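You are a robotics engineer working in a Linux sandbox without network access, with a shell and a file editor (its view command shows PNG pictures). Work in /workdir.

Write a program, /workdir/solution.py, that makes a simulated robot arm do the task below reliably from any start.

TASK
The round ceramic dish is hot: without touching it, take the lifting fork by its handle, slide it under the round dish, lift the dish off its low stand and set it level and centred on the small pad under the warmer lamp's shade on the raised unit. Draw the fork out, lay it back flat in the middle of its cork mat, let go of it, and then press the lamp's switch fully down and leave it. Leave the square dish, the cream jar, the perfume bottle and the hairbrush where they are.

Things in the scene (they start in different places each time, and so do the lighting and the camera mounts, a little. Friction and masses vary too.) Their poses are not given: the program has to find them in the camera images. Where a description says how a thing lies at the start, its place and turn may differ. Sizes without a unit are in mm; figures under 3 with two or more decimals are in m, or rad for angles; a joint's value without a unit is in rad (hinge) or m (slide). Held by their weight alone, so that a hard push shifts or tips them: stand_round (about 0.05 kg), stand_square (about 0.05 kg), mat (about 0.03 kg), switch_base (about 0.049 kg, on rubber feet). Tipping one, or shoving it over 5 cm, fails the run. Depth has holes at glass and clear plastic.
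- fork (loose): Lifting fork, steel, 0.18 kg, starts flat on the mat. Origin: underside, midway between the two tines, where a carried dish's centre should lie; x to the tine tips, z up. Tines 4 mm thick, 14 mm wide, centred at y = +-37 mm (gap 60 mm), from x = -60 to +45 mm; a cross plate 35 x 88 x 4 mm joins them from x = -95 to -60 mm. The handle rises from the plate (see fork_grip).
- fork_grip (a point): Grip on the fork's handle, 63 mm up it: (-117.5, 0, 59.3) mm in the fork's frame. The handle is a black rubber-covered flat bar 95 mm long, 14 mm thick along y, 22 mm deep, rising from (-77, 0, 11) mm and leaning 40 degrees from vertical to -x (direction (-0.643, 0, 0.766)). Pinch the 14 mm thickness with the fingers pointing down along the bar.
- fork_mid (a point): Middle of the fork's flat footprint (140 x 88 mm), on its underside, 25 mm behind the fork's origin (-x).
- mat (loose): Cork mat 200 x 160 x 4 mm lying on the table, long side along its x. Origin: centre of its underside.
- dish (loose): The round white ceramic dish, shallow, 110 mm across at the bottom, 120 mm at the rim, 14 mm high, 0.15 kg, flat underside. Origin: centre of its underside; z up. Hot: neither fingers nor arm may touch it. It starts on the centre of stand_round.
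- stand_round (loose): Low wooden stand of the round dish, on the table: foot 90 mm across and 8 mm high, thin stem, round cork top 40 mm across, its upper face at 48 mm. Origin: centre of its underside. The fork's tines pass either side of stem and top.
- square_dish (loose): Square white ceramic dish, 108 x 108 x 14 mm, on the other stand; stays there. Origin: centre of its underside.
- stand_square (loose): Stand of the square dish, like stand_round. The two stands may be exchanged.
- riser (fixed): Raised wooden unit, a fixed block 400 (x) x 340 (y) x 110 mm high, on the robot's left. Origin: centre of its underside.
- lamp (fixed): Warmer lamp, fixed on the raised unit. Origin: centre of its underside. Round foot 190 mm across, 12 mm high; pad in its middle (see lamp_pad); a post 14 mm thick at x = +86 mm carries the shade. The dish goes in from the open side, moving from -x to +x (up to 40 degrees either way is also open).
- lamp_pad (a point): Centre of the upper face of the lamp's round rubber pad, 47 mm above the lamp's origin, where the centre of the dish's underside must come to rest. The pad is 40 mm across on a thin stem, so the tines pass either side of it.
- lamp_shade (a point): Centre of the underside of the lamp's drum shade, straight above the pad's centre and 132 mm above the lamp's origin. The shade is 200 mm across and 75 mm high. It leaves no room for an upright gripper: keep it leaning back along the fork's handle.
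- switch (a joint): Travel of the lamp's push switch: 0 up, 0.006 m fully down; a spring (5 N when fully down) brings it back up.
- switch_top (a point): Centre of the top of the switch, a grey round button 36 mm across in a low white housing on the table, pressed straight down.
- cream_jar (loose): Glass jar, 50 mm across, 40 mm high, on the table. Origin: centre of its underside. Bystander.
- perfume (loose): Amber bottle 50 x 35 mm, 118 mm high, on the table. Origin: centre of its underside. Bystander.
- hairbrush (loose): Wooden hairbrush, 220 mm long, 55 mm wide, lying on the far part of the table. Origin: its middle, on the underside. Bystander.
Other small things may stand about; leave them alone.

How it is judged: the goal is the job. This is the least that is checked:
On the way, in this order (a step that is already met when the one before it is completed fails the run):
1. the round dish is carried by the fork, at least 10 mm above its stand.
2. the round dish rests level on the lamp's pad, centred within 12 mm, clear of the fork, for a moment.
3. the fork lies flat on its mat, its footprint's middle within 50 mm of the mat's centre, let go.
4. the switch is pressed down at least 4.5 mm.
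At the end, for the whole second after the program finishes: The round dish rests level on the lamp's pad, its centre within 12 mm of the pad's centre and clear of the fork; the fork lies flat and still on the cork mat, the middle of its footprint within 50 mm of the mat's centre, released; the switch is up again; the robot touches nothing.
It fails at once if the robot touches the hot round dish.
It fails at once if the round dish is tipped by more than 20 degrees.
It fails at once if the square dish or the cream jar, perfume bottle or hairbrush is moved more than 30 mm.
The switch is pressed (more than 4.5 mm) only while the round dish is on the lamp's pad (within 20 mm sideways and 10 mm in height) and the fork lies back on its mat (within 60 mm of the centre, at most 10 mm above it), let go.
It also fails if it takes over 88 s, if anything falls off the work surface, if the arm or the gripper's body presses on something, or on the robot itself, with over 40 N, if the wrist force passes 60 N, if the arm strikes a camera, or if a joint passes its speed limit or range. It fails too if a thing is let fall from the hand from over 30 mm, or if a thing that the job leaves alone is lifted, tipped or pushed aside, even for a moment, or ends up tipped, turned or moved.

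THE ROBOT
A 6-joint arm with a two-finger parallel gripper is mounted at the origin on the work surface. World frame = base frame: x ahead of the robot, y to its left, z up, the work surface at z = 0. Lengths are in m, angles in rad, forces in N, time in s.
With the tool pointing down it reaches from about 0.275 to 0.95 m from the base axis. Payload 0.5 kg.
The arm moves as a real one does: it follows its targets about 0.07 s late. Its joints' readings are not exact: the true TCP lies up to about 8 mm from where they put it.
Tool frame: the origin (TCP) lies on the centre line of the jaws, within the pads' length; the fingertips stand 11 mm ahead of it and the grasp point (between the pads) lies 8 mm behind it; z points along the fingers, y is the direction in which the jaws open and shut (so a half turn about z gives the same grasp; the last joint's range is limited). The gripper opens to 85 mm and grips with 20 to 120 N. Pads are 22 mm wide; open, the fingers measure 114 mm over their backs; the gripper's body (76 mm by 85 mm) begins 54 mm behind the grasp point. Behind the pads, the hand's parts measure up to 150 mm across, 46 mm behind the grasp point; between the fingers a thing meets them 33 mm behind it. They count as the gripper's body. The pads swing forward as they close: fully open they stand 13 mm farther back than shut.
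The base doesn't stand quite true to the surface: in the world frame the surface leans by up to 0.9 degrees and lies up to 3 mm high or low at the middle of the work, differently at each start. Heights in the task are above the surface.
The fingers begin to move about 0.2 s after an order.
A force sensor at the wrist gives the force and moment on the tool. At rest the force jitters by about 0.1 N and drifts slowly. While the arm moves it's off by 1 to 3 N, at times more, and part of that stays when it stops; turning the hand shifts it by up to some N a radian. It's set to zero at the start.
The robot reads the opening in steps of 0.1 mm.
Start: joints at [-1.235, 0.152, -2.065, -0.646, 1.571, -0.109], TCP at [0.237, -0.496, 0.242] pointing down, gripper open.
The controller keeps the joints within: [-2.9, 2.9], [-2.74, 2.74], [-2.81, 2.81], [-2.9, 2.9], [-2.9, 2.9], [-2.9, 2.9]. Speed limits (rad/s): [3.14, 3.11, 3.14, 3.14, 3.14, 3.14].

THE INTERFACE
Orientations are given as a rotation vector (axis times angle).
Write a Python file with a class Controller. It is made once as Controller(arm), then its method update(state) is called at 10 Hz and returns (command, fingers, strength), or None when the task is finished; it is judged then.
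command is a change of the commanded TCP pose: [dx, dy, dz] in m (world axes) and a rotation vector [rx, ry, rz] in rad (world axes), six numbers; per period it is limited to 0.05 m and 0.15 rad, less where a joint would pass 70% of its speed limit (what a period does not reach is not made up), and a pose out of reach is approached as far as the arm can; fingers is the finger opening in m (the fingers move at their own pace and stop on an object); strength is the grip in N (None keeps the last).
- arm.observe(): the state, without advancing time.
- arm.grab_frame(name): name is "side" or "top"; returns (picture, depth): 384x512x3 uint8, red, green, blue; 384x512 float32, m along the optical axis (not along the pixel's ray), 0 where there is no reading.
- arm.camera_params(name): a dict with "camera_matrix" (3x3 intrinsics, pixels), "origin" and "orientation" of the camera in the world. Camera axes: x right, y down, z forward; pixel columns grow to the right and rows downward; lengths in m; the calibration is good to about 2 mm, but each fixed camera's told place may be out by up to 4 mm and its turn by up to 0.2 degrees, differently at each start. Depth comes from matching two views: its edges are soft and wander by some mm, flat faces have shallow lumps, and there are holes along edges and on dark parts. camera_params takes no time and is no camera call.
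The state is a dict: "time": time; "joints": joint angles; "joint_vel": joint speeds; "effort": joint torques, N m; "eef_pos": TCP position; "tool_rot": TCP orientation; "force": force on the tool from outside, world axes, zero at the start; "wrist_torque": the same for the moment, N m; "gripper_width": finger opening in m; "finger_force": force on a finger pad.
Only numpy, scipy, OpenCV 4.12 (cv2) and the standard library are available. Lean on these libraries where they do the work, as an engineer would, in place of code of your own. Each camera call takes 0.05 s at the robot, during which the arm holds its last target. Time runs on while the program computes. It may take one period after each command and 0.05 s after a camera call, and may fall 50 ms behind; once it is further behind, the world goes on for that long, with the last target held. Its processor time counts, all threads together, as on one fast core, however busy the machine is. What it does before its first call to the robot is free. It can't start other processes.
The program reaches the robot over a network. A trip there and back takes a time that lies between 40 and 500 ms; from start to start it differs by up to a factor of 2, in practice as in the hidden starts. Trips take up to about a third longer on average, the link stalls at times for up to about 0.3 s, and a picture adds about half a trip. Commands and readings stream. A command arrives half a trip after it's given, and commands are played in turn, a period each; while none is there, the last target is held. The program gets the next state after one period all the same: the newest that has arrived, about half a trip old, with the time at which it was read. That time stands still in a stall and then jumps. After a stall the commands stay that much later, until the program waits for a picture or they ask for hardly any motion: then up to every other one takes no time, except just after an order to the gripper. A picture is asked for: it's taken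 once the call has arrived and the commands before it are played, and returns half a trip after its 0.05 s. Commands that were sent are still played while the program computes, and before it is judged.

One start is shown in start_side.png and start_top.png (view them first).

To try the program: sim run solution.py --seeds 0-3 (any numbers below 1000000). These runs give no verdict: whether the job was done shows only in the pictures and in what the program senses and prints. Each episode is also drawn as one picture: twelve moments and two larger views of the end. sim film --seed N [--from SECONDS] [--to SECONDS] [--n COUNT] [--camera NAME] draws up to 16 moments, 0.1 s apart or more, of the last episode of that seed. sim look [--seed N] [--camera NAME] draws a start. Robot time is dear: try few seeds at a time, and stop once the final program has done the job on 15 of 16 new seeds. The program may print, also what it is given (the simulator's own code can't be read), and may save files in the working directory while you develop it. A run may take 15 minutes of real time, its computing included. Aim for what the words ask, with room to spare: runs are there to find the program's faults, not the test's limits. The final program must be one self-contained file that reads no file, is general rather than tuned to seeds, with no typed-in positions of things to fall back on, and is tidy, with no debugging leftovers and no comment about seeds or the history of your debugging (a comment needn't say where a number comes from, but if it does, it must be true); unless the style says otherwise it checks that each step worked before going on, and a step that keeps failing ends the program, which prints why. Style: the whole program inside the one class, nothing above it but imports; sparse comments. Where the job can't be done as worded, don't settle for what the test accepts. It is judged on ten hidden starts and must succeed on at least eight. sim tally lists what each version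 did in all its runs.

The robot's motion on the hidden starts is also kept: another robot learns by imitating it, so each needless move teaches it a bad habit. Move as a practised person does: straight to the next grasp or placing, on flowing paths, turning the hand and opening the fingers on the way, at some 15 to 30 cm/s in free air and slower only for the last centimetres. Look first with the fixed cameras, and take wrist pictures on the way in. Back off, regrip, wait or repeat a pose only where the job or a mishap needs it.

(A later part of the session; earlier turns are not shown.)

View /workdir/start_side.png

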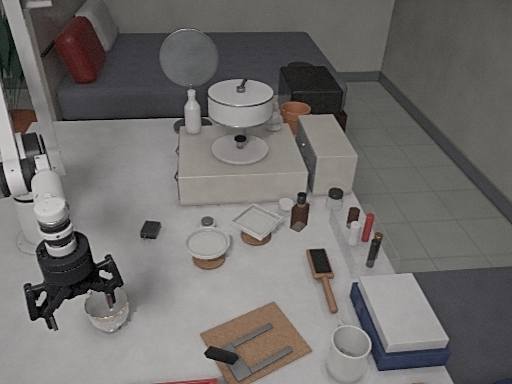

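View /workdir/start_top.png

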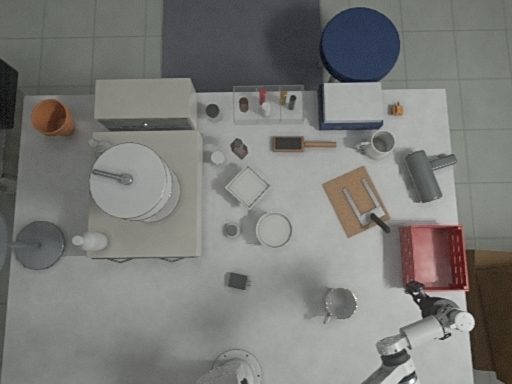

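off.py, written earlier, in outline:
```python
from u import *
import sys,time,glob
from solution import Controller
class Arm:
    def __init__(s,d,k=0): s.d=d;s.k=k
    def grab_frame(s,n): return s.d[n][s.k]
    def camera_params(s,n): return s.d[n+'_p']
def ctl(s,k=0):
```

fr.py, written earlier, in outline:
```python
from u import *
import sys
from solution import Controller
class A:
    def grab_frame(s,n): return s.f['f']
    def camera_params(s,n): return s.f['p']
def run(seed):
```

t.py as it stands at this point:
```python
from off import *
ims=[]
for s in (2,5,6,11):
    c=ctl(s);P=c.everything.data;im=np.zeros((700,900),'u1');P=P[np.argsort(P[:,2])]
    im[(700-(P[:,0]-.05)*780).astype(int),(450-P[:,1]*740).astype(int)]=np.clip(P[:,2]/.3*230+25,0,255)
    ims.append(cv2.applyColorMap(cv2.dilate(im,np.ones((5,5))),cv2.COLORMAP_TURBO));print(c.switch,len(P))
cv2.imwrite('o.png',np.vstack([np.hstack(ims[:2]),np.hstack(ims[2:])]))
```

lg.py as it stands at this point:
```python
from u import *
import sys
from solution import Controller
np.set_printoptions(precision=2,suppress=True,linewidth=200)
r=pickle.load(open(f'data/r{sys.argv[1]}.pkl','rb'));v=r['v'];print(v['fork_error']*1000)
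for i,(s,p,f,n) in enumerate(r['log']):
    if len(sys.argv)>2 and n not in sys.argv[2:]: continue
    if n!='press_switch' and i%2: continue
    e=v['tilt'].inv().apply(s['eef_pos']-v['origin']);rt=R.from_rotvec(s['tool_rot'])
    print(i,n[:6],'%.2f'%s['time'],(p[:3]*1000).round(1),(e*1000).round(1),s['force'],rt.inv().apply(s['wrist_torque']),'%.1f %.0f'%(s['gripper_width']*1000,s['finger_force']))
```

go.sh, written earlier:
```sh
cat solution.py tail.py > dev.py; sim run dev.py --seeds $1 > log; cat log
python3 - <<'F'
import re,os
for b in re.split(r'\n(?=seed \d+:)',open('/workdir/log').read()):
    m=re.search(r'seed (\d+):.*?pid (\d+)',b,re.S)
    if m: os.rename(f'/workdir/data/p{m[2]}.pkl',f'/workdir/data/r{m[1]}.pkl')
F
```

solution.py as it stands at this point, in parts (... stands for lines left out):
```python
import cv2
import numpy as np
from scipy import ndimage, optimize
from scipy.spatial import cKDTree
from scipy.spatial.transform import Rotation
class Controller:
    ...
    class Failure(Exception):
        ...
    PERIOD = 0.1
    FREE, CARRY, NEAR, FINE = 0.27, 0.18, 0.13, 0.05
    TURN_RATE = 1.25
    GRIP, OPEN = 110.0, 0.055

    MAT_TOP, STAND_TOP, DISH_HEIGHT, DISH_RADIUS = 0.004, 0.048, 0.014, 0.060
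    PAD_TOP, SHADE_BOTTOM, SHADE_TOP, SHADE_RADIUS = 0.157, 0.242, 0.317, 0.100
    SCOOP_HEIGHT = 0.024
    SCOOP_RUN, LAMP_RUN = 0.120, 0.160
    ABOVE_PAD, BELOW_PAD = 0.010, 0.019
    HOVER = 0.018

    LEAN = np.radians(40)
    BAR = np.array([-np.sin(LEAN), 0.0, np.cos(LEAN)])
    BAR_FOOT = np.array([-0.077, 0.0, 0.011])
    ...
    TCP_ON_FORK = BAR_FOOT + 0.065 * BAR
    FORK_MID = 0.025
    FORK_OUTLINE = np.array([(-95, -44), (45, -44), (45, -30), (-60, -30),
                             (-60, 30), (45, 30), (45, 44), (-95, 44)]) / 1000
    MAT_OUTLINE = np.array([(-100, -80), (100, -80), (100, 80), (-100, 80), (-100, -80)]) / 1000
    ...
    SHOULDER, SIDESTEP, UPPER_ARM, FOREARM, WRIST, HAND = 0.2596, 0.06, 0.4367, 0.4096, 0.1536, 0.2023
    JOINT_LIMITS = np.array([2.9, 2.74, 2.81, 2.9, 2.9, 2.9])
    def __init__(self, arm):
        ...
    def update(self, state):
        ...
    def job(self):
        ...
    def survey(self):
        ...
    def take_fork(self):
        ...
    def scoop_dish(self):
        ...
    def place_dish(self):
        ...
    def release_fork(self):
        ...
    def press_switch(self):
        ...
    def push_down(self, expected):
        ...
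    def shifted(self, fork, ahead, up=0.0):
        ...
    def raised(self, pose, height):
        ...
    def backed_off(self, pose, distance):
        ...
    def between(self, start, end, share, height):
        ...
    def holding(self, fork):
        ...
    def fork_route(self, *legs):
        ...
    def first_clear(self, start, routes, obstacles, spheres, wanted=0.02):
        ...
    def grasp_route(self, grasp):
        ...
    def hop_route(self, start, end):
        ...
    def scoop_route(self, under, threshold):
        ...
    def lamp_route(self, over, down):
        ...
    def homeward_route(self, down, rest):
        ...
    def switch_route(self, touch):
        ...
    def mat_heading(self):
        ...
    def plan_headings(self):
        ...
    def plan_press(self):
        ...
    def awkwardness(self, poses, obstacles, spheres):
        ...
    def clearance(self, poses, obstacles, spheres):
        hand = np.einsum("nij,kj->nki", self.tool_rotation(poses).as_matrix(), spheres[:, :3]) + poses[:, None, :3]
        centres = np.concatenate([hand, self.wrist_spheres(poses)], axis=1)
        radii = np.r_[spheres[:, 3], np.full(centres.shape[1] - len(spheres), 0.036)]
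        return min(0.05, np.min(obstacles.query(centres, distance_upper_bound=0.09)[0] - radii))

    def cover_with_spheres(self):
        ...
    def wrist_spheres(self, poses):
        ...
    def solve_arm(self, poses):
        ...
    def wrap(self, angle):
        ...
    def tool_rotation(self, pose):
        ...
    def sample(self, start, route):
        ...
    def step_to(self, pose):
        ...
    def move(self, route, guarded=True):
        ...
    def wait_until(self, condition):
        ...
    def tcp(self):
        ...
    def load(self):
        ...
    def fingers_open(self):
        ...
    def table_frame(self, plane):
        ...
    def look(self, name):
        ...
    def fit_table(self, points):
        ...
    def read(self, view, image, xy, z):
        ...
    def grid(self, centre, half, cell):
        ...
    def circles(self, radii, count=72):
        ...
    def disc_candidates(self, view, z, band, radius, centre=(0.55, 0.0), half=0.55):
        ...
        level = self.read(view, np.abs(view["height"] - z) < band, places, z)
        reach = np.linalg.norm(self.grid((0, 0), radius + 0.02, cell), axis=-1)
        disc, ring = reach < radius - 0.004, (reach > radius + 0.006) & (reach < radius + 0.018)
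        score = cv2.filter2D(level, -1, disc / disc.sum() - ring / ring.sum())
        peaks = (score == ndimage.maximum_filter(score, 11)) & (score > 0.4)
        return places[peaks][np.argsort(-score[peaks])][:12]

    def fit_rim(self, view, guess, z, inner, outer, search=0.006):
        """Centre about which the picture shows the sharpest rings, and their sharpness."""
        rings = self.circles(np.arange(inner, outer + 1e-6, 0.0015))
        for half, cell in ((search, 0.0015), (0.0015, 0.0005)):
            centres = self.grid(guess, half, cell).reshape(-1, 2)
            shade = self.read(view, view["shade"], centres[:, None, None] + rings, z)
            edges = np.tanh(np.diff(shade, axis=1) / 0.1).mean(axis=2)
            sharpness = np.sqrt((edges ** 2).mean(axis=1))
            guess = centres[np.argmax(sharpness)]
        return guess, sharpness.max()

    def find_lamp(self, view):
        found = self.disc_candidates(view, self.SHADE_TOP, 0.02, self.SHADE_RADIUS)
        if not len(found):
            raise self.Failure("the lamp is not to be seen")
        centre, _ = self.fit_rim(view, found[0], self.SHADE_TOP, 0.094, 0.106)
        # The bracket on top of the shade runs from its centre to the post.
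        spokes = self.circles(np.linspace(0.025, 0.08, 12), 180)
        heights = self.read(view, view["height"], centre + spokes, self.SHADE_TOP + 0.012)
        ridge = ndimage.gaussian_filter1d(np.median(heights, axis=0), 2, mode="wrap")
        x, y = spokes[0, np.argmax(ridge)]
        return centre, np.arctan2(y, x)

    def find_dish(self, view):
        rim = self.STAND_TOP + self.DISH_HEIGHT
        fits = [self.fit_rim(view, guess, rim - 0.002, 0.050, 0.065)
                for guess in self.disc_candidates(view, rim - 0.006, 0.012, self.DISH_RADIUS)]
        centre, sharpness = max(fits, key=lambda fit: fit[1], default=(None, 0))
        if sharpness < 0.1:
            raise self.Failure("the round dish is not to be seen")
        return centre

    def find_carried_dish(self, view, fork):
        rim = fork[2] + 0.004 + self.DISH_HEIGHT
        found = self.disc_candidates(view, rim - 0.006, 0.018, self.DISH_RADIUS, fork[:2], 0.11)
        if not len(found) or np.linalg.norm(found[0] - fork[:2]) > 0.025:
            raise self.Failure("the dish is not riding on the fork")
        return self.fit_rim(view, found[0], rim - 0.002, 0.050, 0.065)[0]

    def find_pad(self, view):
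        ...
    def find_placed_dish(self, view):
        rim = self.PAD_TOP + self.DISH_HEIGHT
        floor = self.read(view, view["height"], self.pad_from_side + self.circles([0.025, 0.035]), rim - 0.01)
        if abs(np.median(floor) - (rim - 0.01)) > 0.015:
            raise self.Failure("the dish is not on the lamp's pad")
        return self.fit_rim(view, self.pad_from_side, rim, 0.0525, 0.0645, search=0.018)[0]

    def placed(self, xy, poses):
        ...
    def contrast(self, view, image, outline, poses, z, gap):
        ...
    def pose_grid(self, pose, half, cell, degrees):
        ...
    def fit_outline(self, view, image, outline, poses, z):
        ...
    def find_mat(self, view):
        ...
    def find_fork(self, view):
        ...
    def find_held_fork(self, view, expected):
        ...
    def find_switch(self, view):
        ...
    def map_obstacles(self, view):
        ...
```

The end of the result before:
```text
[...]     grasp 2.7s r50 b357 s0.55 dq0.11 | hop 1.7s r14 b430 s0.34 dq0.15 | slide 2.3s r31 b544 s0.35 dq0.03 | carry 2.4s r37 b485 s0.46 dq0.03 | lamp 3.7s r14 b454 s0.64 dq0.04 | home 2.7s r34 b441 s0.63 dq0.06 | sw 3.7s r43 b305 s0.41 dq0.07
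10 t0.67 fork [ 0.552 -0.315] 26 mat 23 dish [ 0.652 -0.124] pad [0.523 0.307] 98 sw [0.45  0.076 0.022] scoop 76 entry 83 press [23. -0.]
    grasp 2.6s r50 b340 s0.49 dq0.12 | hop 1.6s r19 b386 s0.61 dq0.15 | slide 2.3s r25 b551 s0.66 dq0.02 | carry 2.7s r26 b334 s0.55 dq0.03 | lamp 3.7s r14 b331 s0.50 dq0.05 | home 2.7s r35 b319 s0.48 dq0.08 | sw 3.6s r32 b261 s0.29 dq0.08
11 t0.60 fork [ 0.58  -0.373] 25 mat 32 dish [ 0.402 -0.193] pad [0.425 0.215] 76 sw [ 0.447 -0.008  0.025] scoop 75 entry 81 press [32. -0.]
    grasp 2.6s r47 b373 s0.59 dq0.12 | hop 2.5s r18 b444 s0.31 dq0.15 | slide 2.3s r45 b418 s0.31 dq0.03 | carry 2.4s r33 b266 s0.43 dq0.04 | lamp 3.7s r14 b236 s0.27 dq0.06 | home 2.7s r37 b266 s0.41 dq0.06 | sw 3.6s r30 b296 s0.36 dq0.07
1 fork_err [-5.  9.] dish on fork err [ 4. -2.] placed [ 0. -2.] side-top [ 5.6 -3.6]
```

```bash
cd /workdir; sed -i 's/SCOOP_RUN, LAMP_RUN = 0.120/SCOOP_RUN, LAMP_RUN = 0.125/' solution.py; python3 - <<'E'
from off import *
for s in (6,2,8):
  c=ctl(s);g=c.holding(c.fork);P=c.sample(c.pose,c.grasp_route(g));sp=c.hand_spheres
  hand=np.einsum("nij,kj->nki", c.tool_rotation(P).as_matrix(), sp[:, :3]) + P[:, None, :3]
  C=np.concatenate([hand,c.wrist_spheres(P)],1);r=np.r_[sp[:,3],[.036]*5];d,i=c.everything.query(C);k=np.unravel_index(np.argmin(d-r),d.shape);print(k,len(P),C[k],c.everything.data[i[k]],(d-r)[k])
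E
bash go.sh 2-4; python3 fr.py 2 3 4
```

View /workdir/o.png

```text
(np.int64(21), np.int64(10)) 27 [ 0.457 -0.523  0.119] [ 0.45  -0.552  0.1  ] 0.013460092780469786
(np.int64(22), np.int64(10)) 27 [ 0.452 -0.506  0.116] [ 0.456 -0.552  0.1  ] 0.026785968610132826
(np.int64(23), np.int64(10)) 25 [ 0.431 -0.498  0.108] [ 0.42  -0.546  0.087] 0.031277911674903826
seed 2: ran (26.22 s, 1.02 s of it while the program computed)
  peaks (forces smoothed over 0.04 s; joint_speed as a share of its limit): {'wrist_N': 11.03, 'joint_speed': 0.41}
  printed:
    Done: the dish is on the pad, the fork on its mat and the switch was pressed.
    pid 5367
seed 3: ran (26.58 s, 1.07 s of it while the program computed)
  peaks (forces smoothed over 0.04 s; joint_speed as a share of its limit): {'wrist_N': 13.82, 'joint_speed': 0.49}
  printed:
    Done: the dish is on the pad, the fork on its mat and the switch was pressed.
    pid 5369
seed 4: ran (24.6 s, 1.12 s of it while the program computed)
  peaks (forces smoothed over 0.04 s; joint_speed as a share of its limit): {'wrist_N': 11.29, 'joint_speed': 0.48}
  printed:
    Done: the dish is on the pad, the fork on its mat and the switch was pressed.
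    pid 5372
seed 2 drawn, picture: /workdir/pics/film_17_2.png
seed 3 drawn, picture: /workdir/pics/film_17_3.png
seed 4 drawn, picture: /workdir/pics/film_17_4.png
3 run
2 fork_err [5. 3.] dish on fork err [ 0.  -3.5] placed [ 1. -1.] side-top [-3.7 -2.4]
3 fork_err [-2.  4.] dish on fork err [-2.  -4.5] placed [ 2.5 -2.5] side-top [0.1 8.7]
4 fork_err [-2.  9.] dish on fork err [6.5 1.5] placed [-8.5 -3. ] side-top [-1.6 -3.1]
```

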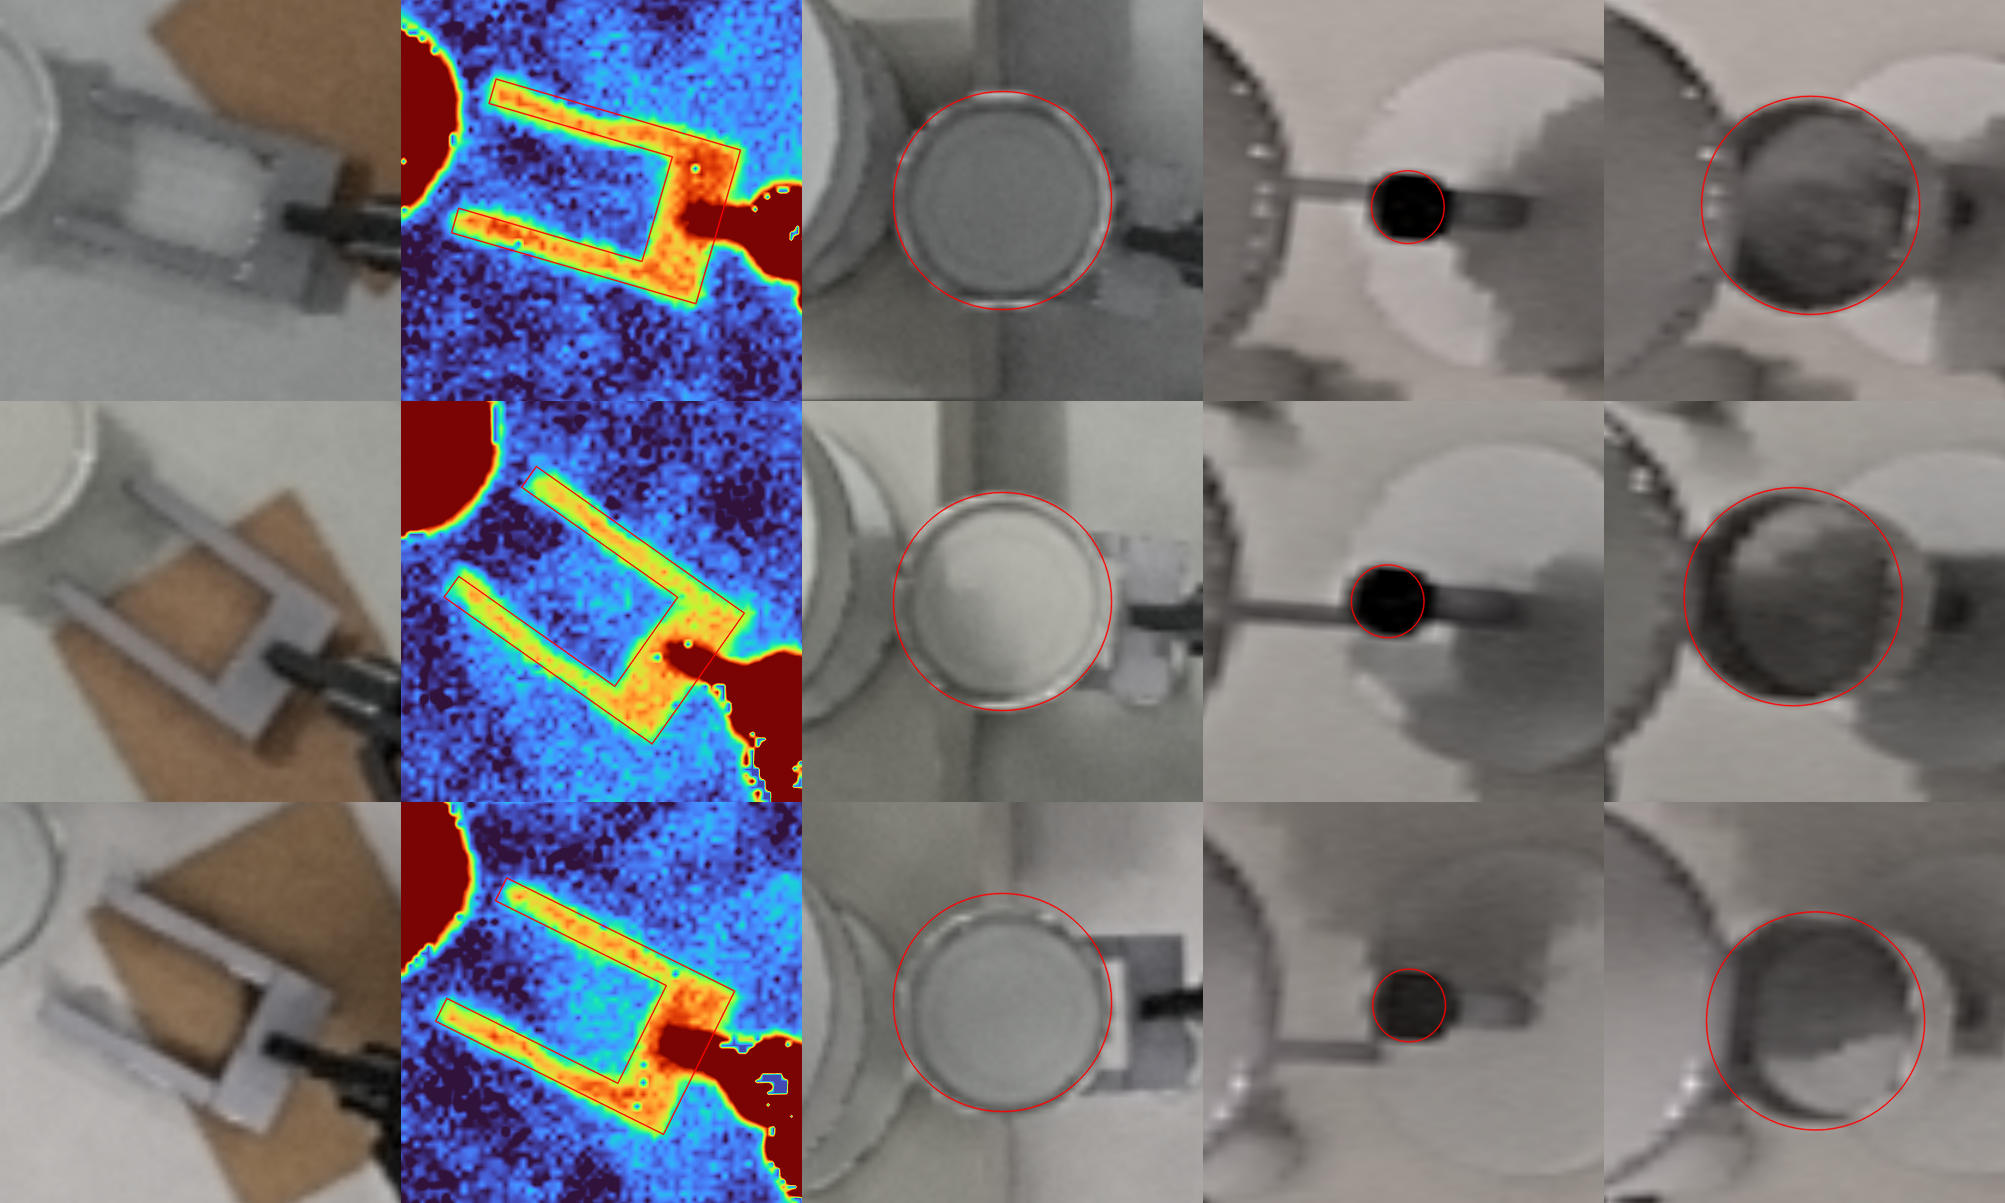

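```bash
cd /workdir; cat > t.py <<'E'
from fr import *
import off
from scipy import ndimage
cases=[]
for s in range(12):
    c=off.ctl(s);v=c.look('top');v['im']=c.arm.d['top'][0][0];cases.append((c,v,c.dish,.062))
for s in(1,2,3,4):
    c,V,r=run(s);e=c.threshold+c.fork_error;cases.append((c,V[3],c.find_carried_dish(V[3],e),e[2]+.018))
pickle.dump([(v,g,z) for c,v,g,z in cases],open('cases.pkl','wb'))
ims=[]
for c,v,g,z in cases:
    rings=c.circles(np.arange(.04,.072,.0005),240)
    cs=c.grid(g,.008,.0005).reshape(-1,2)
    lv=(np.abs(v['height']-(z-.006))<.018)+.5*~v['valid']
    sc=c.read(v,lv,cs[:,None,None]+c.circles([.05,.052,.054,.056,.058]),z-.002).mean((1,2))-c.read(v,lv,cs[:,None,None]+c.circles([.062,.064,.066,.068,.07]),z-.002).mean((1,2))
    print((cs[np.argmax(sc)]-g)*1000)
    p=c.read(v,v['shade'],g+rings,z-.002);p=np.clip((p-np.median(p))*300+128,0,255).astype('u1')
    ims.append(np.pad(cv2.resize(p,None,fx=2,fy=3),4))
cv2.imwrite('o.png',np.vstack([np.hstack(ims[i:i+4]) for i in range(0,16,4)]))
E
python3 t.py
```

View /workdir/o.png

```text
[1.5 1. ]
[ 1.5 -0.5]
[ 2.5 -0.5]
[ 1.  -0.5]
[1.5 1.5]
[1. 1.]
[1. 1.]
[-0.5  0.5]
[1.5 2. ]
[ 1.5 -1.5]
[ 2.  -0.5]
[2.5 2. ]
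[1.  1.5]
[0.5 1.5]
[1.5 1. ]
[-5.5  0. ]
```

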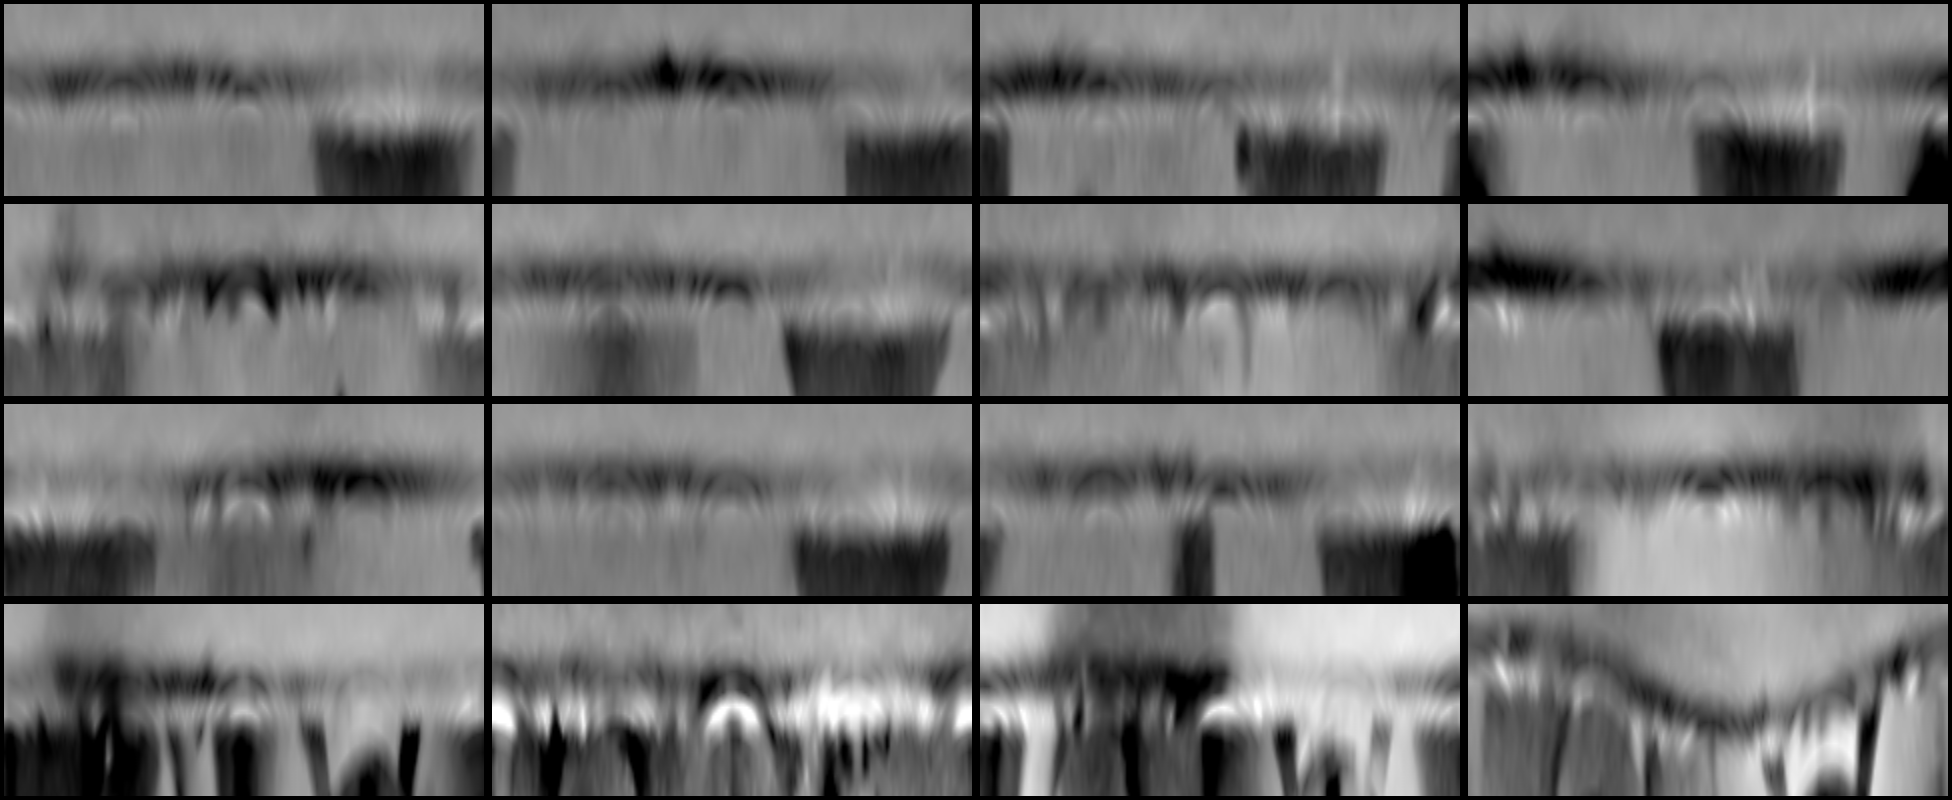

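```bash
cd /workdir; python3 - <<'E'
s=open('solution.py').read()
a=s.index('    def fit_rim(');b=s.index('        # The bracket on top')
s=s[:a]+'''    def fit_rings(self, view, image, guess, z, radii, rate, search):
        """The centre near the guess whose rings of image values rate best, and that rating."""
        rings = self.circles(radii)
        for half, cell in ((search, 0.0015), (0.001, 0.0005)):
            centres = self.grid(guess, half, cell).reshape(-1, 2)
            ratings = rate(self.read(view, image, centres[:, None, None] + rings, z))
            guess = centres[np.argmax(ratings)]
        return guess, ratings.max()

    def fit_disc(self, view, guess, z, radius):
        """Centre of a round top at height z, from depth alone."""
        level = (np.abs(view["height"] - z + 0.004) < 0.018) + 0.5 * ~view["valid"]
        offsets = np.arange(-0.009, 0.01, 0.003)
        return self.fit_rings(view, level, guess, z, radius + offsets,
                              lambda rings: rings.mean(axis=2) @ -np.sign(offsets.round(4)), 0.009)[0]

    def fit_dish(self, view, guess, rim):
        """Seen from above, the dish's inner wall is a dark ring between its floor and its rim."""
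        guess = self.fit_disc(view, guess, rim - 0.002, self.DISH_RADIUS)
        return self.fit_rings(view, view["shade"], guess, rim - 0.002, [0.047, 0.0525, 0.0575],
                              lambda rings: np.tanh((rings[:, ::2] - rings[:, 1:2]) / 0.1).mean(axis=(1, 2)), 0.003)

    def sharpness(self, rings):
        return np.sqrt((np.tanh(np.diff(rings, axis=1) / 0.1).mean(axis=2) ** 2).mean(axis=1))

    def find_lamp(self, view):
        found = self.disc_candidates(view, self.SHADE_TOP, 0.02, self.SHADE_RADIUS)
        if not len(found):
            raise self.Failure("the lamp is not to be seen")
        centre = self.fit_disc(view, found[0], self.SHADE_TOP, self.SHADE_RADIUS)
        centre, _ = self.fit_rings(view, view["shade"], centre, self.SHADE_TOP,
                                   np.linspace(0.094, 0.106, 9), self.sharpness, 0.003)
'''+s[b:]
s=s.replace('''[self.fit_rim(view, guess, rim - 0.002, 0.050, 0.065)
                for guess in''','''[self.fit_dish(view, guess, rim) for guess in''')
s=s.replace('''centre, sharpness = max''','''centre, rating = max''').replace("if sharpness < 0.1:","if rating < 0.3:")
s=s.replace("self.fit_rim(view, found[0], rim - 0.002, 0.050, 0.065)[0]","self.fit_dish(view, found[0], rim)[0]")
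s=s.replace("self.fit_rim(view, self.pad_from_side, rim, 0.0525, 0.0645, search=0.018)[0]",'''self.fit_rings(view, view["shade"], self.pad_from_side, rim,
                              np.linspace(0.0525, 0.0645, 9), self.sharpness, 0.018)[0]''')
open('solution.py','w').write(s)
E
cat > t.py <<'E'
from fr import *
import off
c=off.ctl(0)
for v,g,z in pickle.load(open('cases.pkl','rb')):
    G=c.disc_candidates(v,z-.006,.012,.06)
    print([(((c.fit_dish(v,x,z)[0]-g)*1000).round(1).tolist(),round(float(c.fit_dish(v,x,z)[1]),2)) for x in G])
ims=[]
for s in range(12):
    c=off.ctl(s);v=c.look('top');f=c.disc_candidates(v,.317,.02,.1)[0]
    w=c.fit_rings(v, v["shade"], f, c.SHADE_TOP,np.linspace(0.094, 0.106, 9), c.sharpness, 0.009)[0]
    print(s,(c.fit_disc(v,f,.317,.1)-c.pad)*1000,(w-c.pad)*1000,(c.pad_from_side-c.pad)*1000)
    p=c.read(v,v['shade'],c.pad+c.circles(np.arange(.084,.116,.0005),240),.317);p=np.clip((p-np.median(p))*200+128,0,255).astype('u1')
    ims.append(np.pad(cv2.resize(p,None,fx=2,fy=3),4))
cv2.imwrite('o.png',np.vstack([np.hstack(ims[i:i+4]) for i in range(0,12,4)]))
for s in(1,2,3,4):
    c,V,r=run(s);v=V[4];c.pad_from_side=c.find_pad(V[1]);P=v['points'][(abs(v['height']-.165)<.018)];P=P[np.linalg.norm(P[:,:2]-c.pad_from_side,axis=1)<.085][:,:2]-c.pad_from_side
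    print(s,np.percentile(P,[2,50,98],axis=0).T*1000,(c.find_placed_dish(v)-c.pad_from_side)*1000)
E
python3 t.py; python3 lg.py 3 press_switch | tail -50
```

View /workdir/o.png

```text
[([0.0, 0.5], 0.88), ([137.0, 171.5], 0.08)]
[([0.0, 0.0], 0.87), ([212.0, -58.0], 0.1)]
[([0.0, 0.5], 0.87), ([150.5, 35.5], 0.06)]
[([0.0, 0.5], 0.86), ([-177.0, 177.0], 0.07)]
[([-0.5, 0.0], 0.85), ([101.5, -122.5], 0.14)]
[([-0.5, 0.5], 0.85), ([121.0, 124.5], 0.15)]
[([0.0, 0.0], 0.84), ([-76.5, 162.0], 0.13)]
[([0.5, 0.0], 0.82), ([-235.5, -9.0], 0.1)]
[([-0.5, -0.5], 0.86), ([-162.5, -19.5], 0.21)]
[([-0.5, 0.5], 0.84), ([-122.0, -127.5], 0.12)]
[([-0.5, 0.0], 0.84), ([-170.0, -13.5], 0.18)]
[([0.0, -0.5], 0.88), ([165.5, 169.0], 0.08)]
[([-0.9, 0.4], 0.82)]
[([-0.5, 0.4], 0.88)]
[([0.5, 0.3], 0.83)]
[([-6.4, -3.2], 0.92)]
0 [ 0. -4.] [0. 0.] [-3.501 -5.801]
1 [-1.  -1.5] [0. 0.] [ 5.563 -3.935]
2 [-2.5 -1. ] [0. 0.] [-3.497 -2.384]
3 [-1.5 -2. ] [0. 0.] [0.116 8.419]
4 [-1.5 -0.5] [0. 0.] [-1.75  -1.821]
5 [ 0. -2.] [0. 0.] [-0.193 -2.354]
6 [ 0.  -0.5] [0. 0.] [5.585 1.717]
7 [-2.   0.5] [0. 0.] [-2.466  2.285]
8 [-0.5 -2. ] [0. 0.] [-1.145 -1.811]
9 [-1.5 -3. ] [0. 0.] [-9.891 -7.727]
10 [ 1. -3.] [-0.  0.] [-1.453  4.452]
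11 [ 0.  -0.5] [0. 0.] [ 4.828 -6.458]
1 [[-54.64   -2.651  50.869]
 [-49.6     1.753  47.056]] [ 0. -2.]
2 [[-52.003  -1.056  51.605]
 [-48.378  -2.049  37.64 ]] [ 1. -1.]
3 [[-46.657   2.759  53.39 ]
 [-50.992   2.096  51.182]] [ 2.5 -2.5]
4 [[-61.606  -9.569  43.297]
 [-46.091   5.92   45.847]] [-8.5 -3. ]
177 press_ 20.17 [428.1 -53.8 147.8] [ 417.3 -132.9  150.8] [-1.23 -0.36 -3.52] [ 0.01 -0.2   0.01] 0.0 0
178 press_ 20.27 [431.5 -27.2 146. ] [ 420.1 -105.8  149.2] [ 0.51 -0.12 -0.05] [ 0.   -0.15  0.  ] 0.0 0
179 press_ 20.37 [434.8  -1.2 142. ] [424.  -79.3 148.4] [-1.69  0.09 -1.2 ] [ 0.   -0.12 -0.01] 0.0 0
180 press_ 20.45 [438.   23.9 134.4] [427.2 -57.1 147.6] [-0.79 -1.3   0.43] [ 0.01 -0.09 -0.01] 0.0 0
181 press_ 20.56 [441.   47.4 123.6] [431.3 -29.2 146.2] [ 1.5  -0.4   0.11] [ 0.   -0.06 -0.  ] 0.0 0
182 press_ 20.64 [443.3  66.  110.4] [435.3  -7.8 145.5] [-0.35 -0.19 -0.85] [ 0.   -0.05  0.  ] 0.0 0
183 press_ 20.75 [444.7  76.8  95.1] [439.5  19.2 138.9] [-1.16 -1.92  0.96] [ 0.   -0.01  0.  ] 0.0 0
184 press_ 20.86 [445.2  80.4  78.9] [441.9  44.2 126.3] [ 0.26 -0.17  0.19] [ 0.03 -0.04  0.  ] 0.0 0
185 press_ 20.96 [445.2  80.7  65.7] [444.1  62.4 112.4] [0.41 1.2  0.66] [ 0.04 -0.05  0.01] 0.0 0
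186 press_ 21.07 [445.2  80.7  58.3] [445.4  73.7  95.5] [-0.91  0.46 -1.19] [ 0.03 -0.05  0.01] 0.0 0
187 press_ 21.14 [445.2  80.7  56.1] [445.7  76.6  83.3] [ 1.26  1.19 -0.05] [ 0.03 -0.03 -0.01] 0.0 0
188 press_ 21.25 [445.2  80.7  55.9] [445.5  77.2  67.9] [-0.13  0.93 -0.97] [0.02 0.   0.  ] 0.0 0
189 press_ 21.34 [445.2  80.7  54.4] [445.1  77.2  60. ] [-0.57  0.32 -1.74] [ 0.01 -0.02  0.01] 0.0 0
190 press_ 21.45 [445.2  80.7  52.9] [445.1  77.9  57.1] [-0.29  0.38 -0.24] [ 0.01 -0.01  0.  ] 0.0 0
191 press_ 21.57 [445.2  80.7  51.4] [445.7  79.   57.5] [-0.42  0.13  0.33] [ 0.   -0.02 -0.  ] 0.0 0
192 press_ 21.67 [445.2  80.7  49.9] [446.2  79.6  56.4] [-0.31  0.18  0.33] [ 0.01 -0.02 -0.  ] 0.0 0
193 press_ 21.74 [445.2  80.7  48.4] [445.8  79.9  54.7] [ 0.29 -0.07  0.07] [-0.   -0.02  0.  ] 0.0 0
194 press_ 21.87 [445.2  80.7  46.9] [445.4  80.1  52. ] [ 0.25 -0.24 -0.05] [ 0.01 -0.02 -0.  ] 0.0 0
195 press_ 21.96 [445.2  80.7  45.4] [445.4  80.2  50.5] [-0.46  0.26 -0.24] [-0.01 -0.01 -0.01] 0.0 0
196 press_ 22.07 [445.2  80.7  43.9] [445.4  80.2  48.8] [ 0.19  0.46 -0.55] [-0.01 -0.02  0.  ] 0.0 0
197 press_ 22.16 [445.2  80.7  42.4] [445.4  80.2  47.4] [-0.14 -0.21 -0.84] [ 0.01 -0.01  0.  ] 0.0 0
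198 press_ 22.27 [445.2  80.7  40.9] [445.4  80.2  45.8] [-0.63  0.33  0.18] [ 0.01 -0.02  0.  ] 0.0 0
199 press_ 22.36 [445.2  80.7  39.4] [445.4  80.2  44.4] [-0.86  0.68  0.16] [-0.   -0.01 -0.  ] 0.0 0
200 press_ 22.46 [445.2  80.7  37.9] [445.4  80.2  42.9] [-0.88  0.47  0.4 ] [-0.01 -0.02 -0.01] 0.0 0
201 press_ 22.56 [445.2  80.7  36.4] [445.4  80.2  41.4] [-0.08 -0.03 -0.1 ] [ 0.   -0.01  0.01] 0.0 0
202 press_ 22.67 [445.2  80.7  34.9] [445.4  80.2  39.8] [-0.12 -0.08  0.43] [-0.01 -0.01 -0.  ] 0.0 0
203 press_ 22.76 [445.2  80.7  33.4] [445.4  80.2  38.4] [ 0.4   0.55 -0.11] [ 0.01 -0.02  0.01] 0.0 0
204 press_ 22.83 [445.2  80.7  31.9] [445.4  80.2  37.3] [ 0.01 -0.11 -0.29] [ 0.01 -0.02  0.01] 0.0 0
205 press_ 22.94 [445.2  80.7  31.7] [445.4  80.2  35.7] [-0.75  0.02  2.26] [-0.09 -0.12  0.  ] -0.0 1
206 press_ 23.07 [445.2  80.7  30.4] [445.5  80.3  33.9] [-1.09  0.65  2.2 ] [-0.11 -0.17 -0.  ] -0.0 1
207 press_ 23.16 [445.2  80.7  30.1] [445.4  80.3  32.6] [-0.81 -0.04  2.89] [-0.1  -0.13  0.01] -0.0 2
208 press_ 23.25 [445.2  80.7  29.9] [445.5  80.3  32.2] [-1.67  0.37  3.35] [-0.2  -0.24 -0.01] -0.0 2
209 press_ 23.37 [445.2  80.7  29.8] [445.5  80.3  31.3] [-0.73 -0.16  4.06] [-0.1  -0.14 -0.  ] -0.0 2
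210 press_ 23.47 [445.2  80.7  29.5] [445.5  80.3  30.8] [-1.66  0.29  3.86] [-0.18 -0.23  0.  ] -0.0 2
211 press_ 23.57 [445.2  80.7  29.4] [445.5  80.3  30.7] [-1.63  0.31  4.16] [-0.2  -0.26 -0.01] -0.0 2
212 press_ 23.66 [445.2  80.7  29.2] [445.5  80.3  30.6] [-1.66  0.09  4.37] [-0.21 -0.27  0.  ] -0.0 2
213 press_ 23.75 [445.2  80.7  29.1] [445.5  80.3  30.4] [-1.44  0.26  4.28] [-0.16 -0.21 -0.01] -0.0 2
214 press_ 23.87 [445.2  80.7  28.9] [445.5  80.3  30.1] [-1.01  0.42  4.69] [-0.09 -0.16  0.  ] -0.0 2
215 press_ 23.96 [445.2  80.7  28.8] [445.5  80.3  30. ] [-1.72  0.23  4.67] [-0.16 -0.23  0.01] -0.0 2
216 press_ 24.06 [445.2  80.7  28.6] [445.5  80.3  29.9] [-3.12  0.31  6.96] [-0.36 -0.42 -0.01] -0.0 4
217 press_ 24.13 [445.2  80.7  29. ] [445.6  80.3  29.9] [-4.17  0.15  8.51] [-0.5  -0.54 -0.01] -0.0 4
218 press_ 24.24 [445.2  80.7  31.4] [445.6  80.3  29.8] [-5.54  0.18 10.93] [-0.72 -0.73 -0.  ] -0.0 5
219 press_ 24.37 [445.2  80.7  37.9] [445.7  80.3  29.8] [-5.4  -0.1  11.72] [-0.72 -0.72 -0.01] -0.0 6
220 press_ 24.47 [445.2  80.7  48.5] [445.7  80.3  29.8] [-5.25 -0.21 11.99] [-0.68 -0.68 -0.01] -0.0 6
221 press_ 24.55 [445.2  80.7  61.1] [445.5  80.2  30.3] [1.94 0.4  3.99] [0.32 0.3  0.  ] 0.0 2
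222 press_ 24.67 [445.2  80.7  73.3] [445.4  80.3  36.9] [ 0.93 -0.74 -0.64] [ 0.   -0.01  0.01] 0.0 0
223 press_ 24.76 [445.2  80.7  82.4] [446.7  80.3  47.7] [ 0.07 -1.19  0.1 ] [ 0.01 -0.02  0.01] 0.0 0
224 press_ 24.86 [445.2  80.7  87.2] [448.   80.4  61.4] [ 0.6   0.82 -0.56] [ 0.01 -0.01 -0.  ] 0.0 0
225 press_ 24.96 [445.2  80.7  88.5] [448.4  80.4  74.2] [-0.98  0.33  1.35] [ 0.   -0.02  0.  ] 0.0 0
226 press_ 25.06 [445.2  80.7  88.6] [448.3  80.4  83.6] [0.03 1.48 0.33] [-0.   -0.02 -0.01] 0.0 0
```

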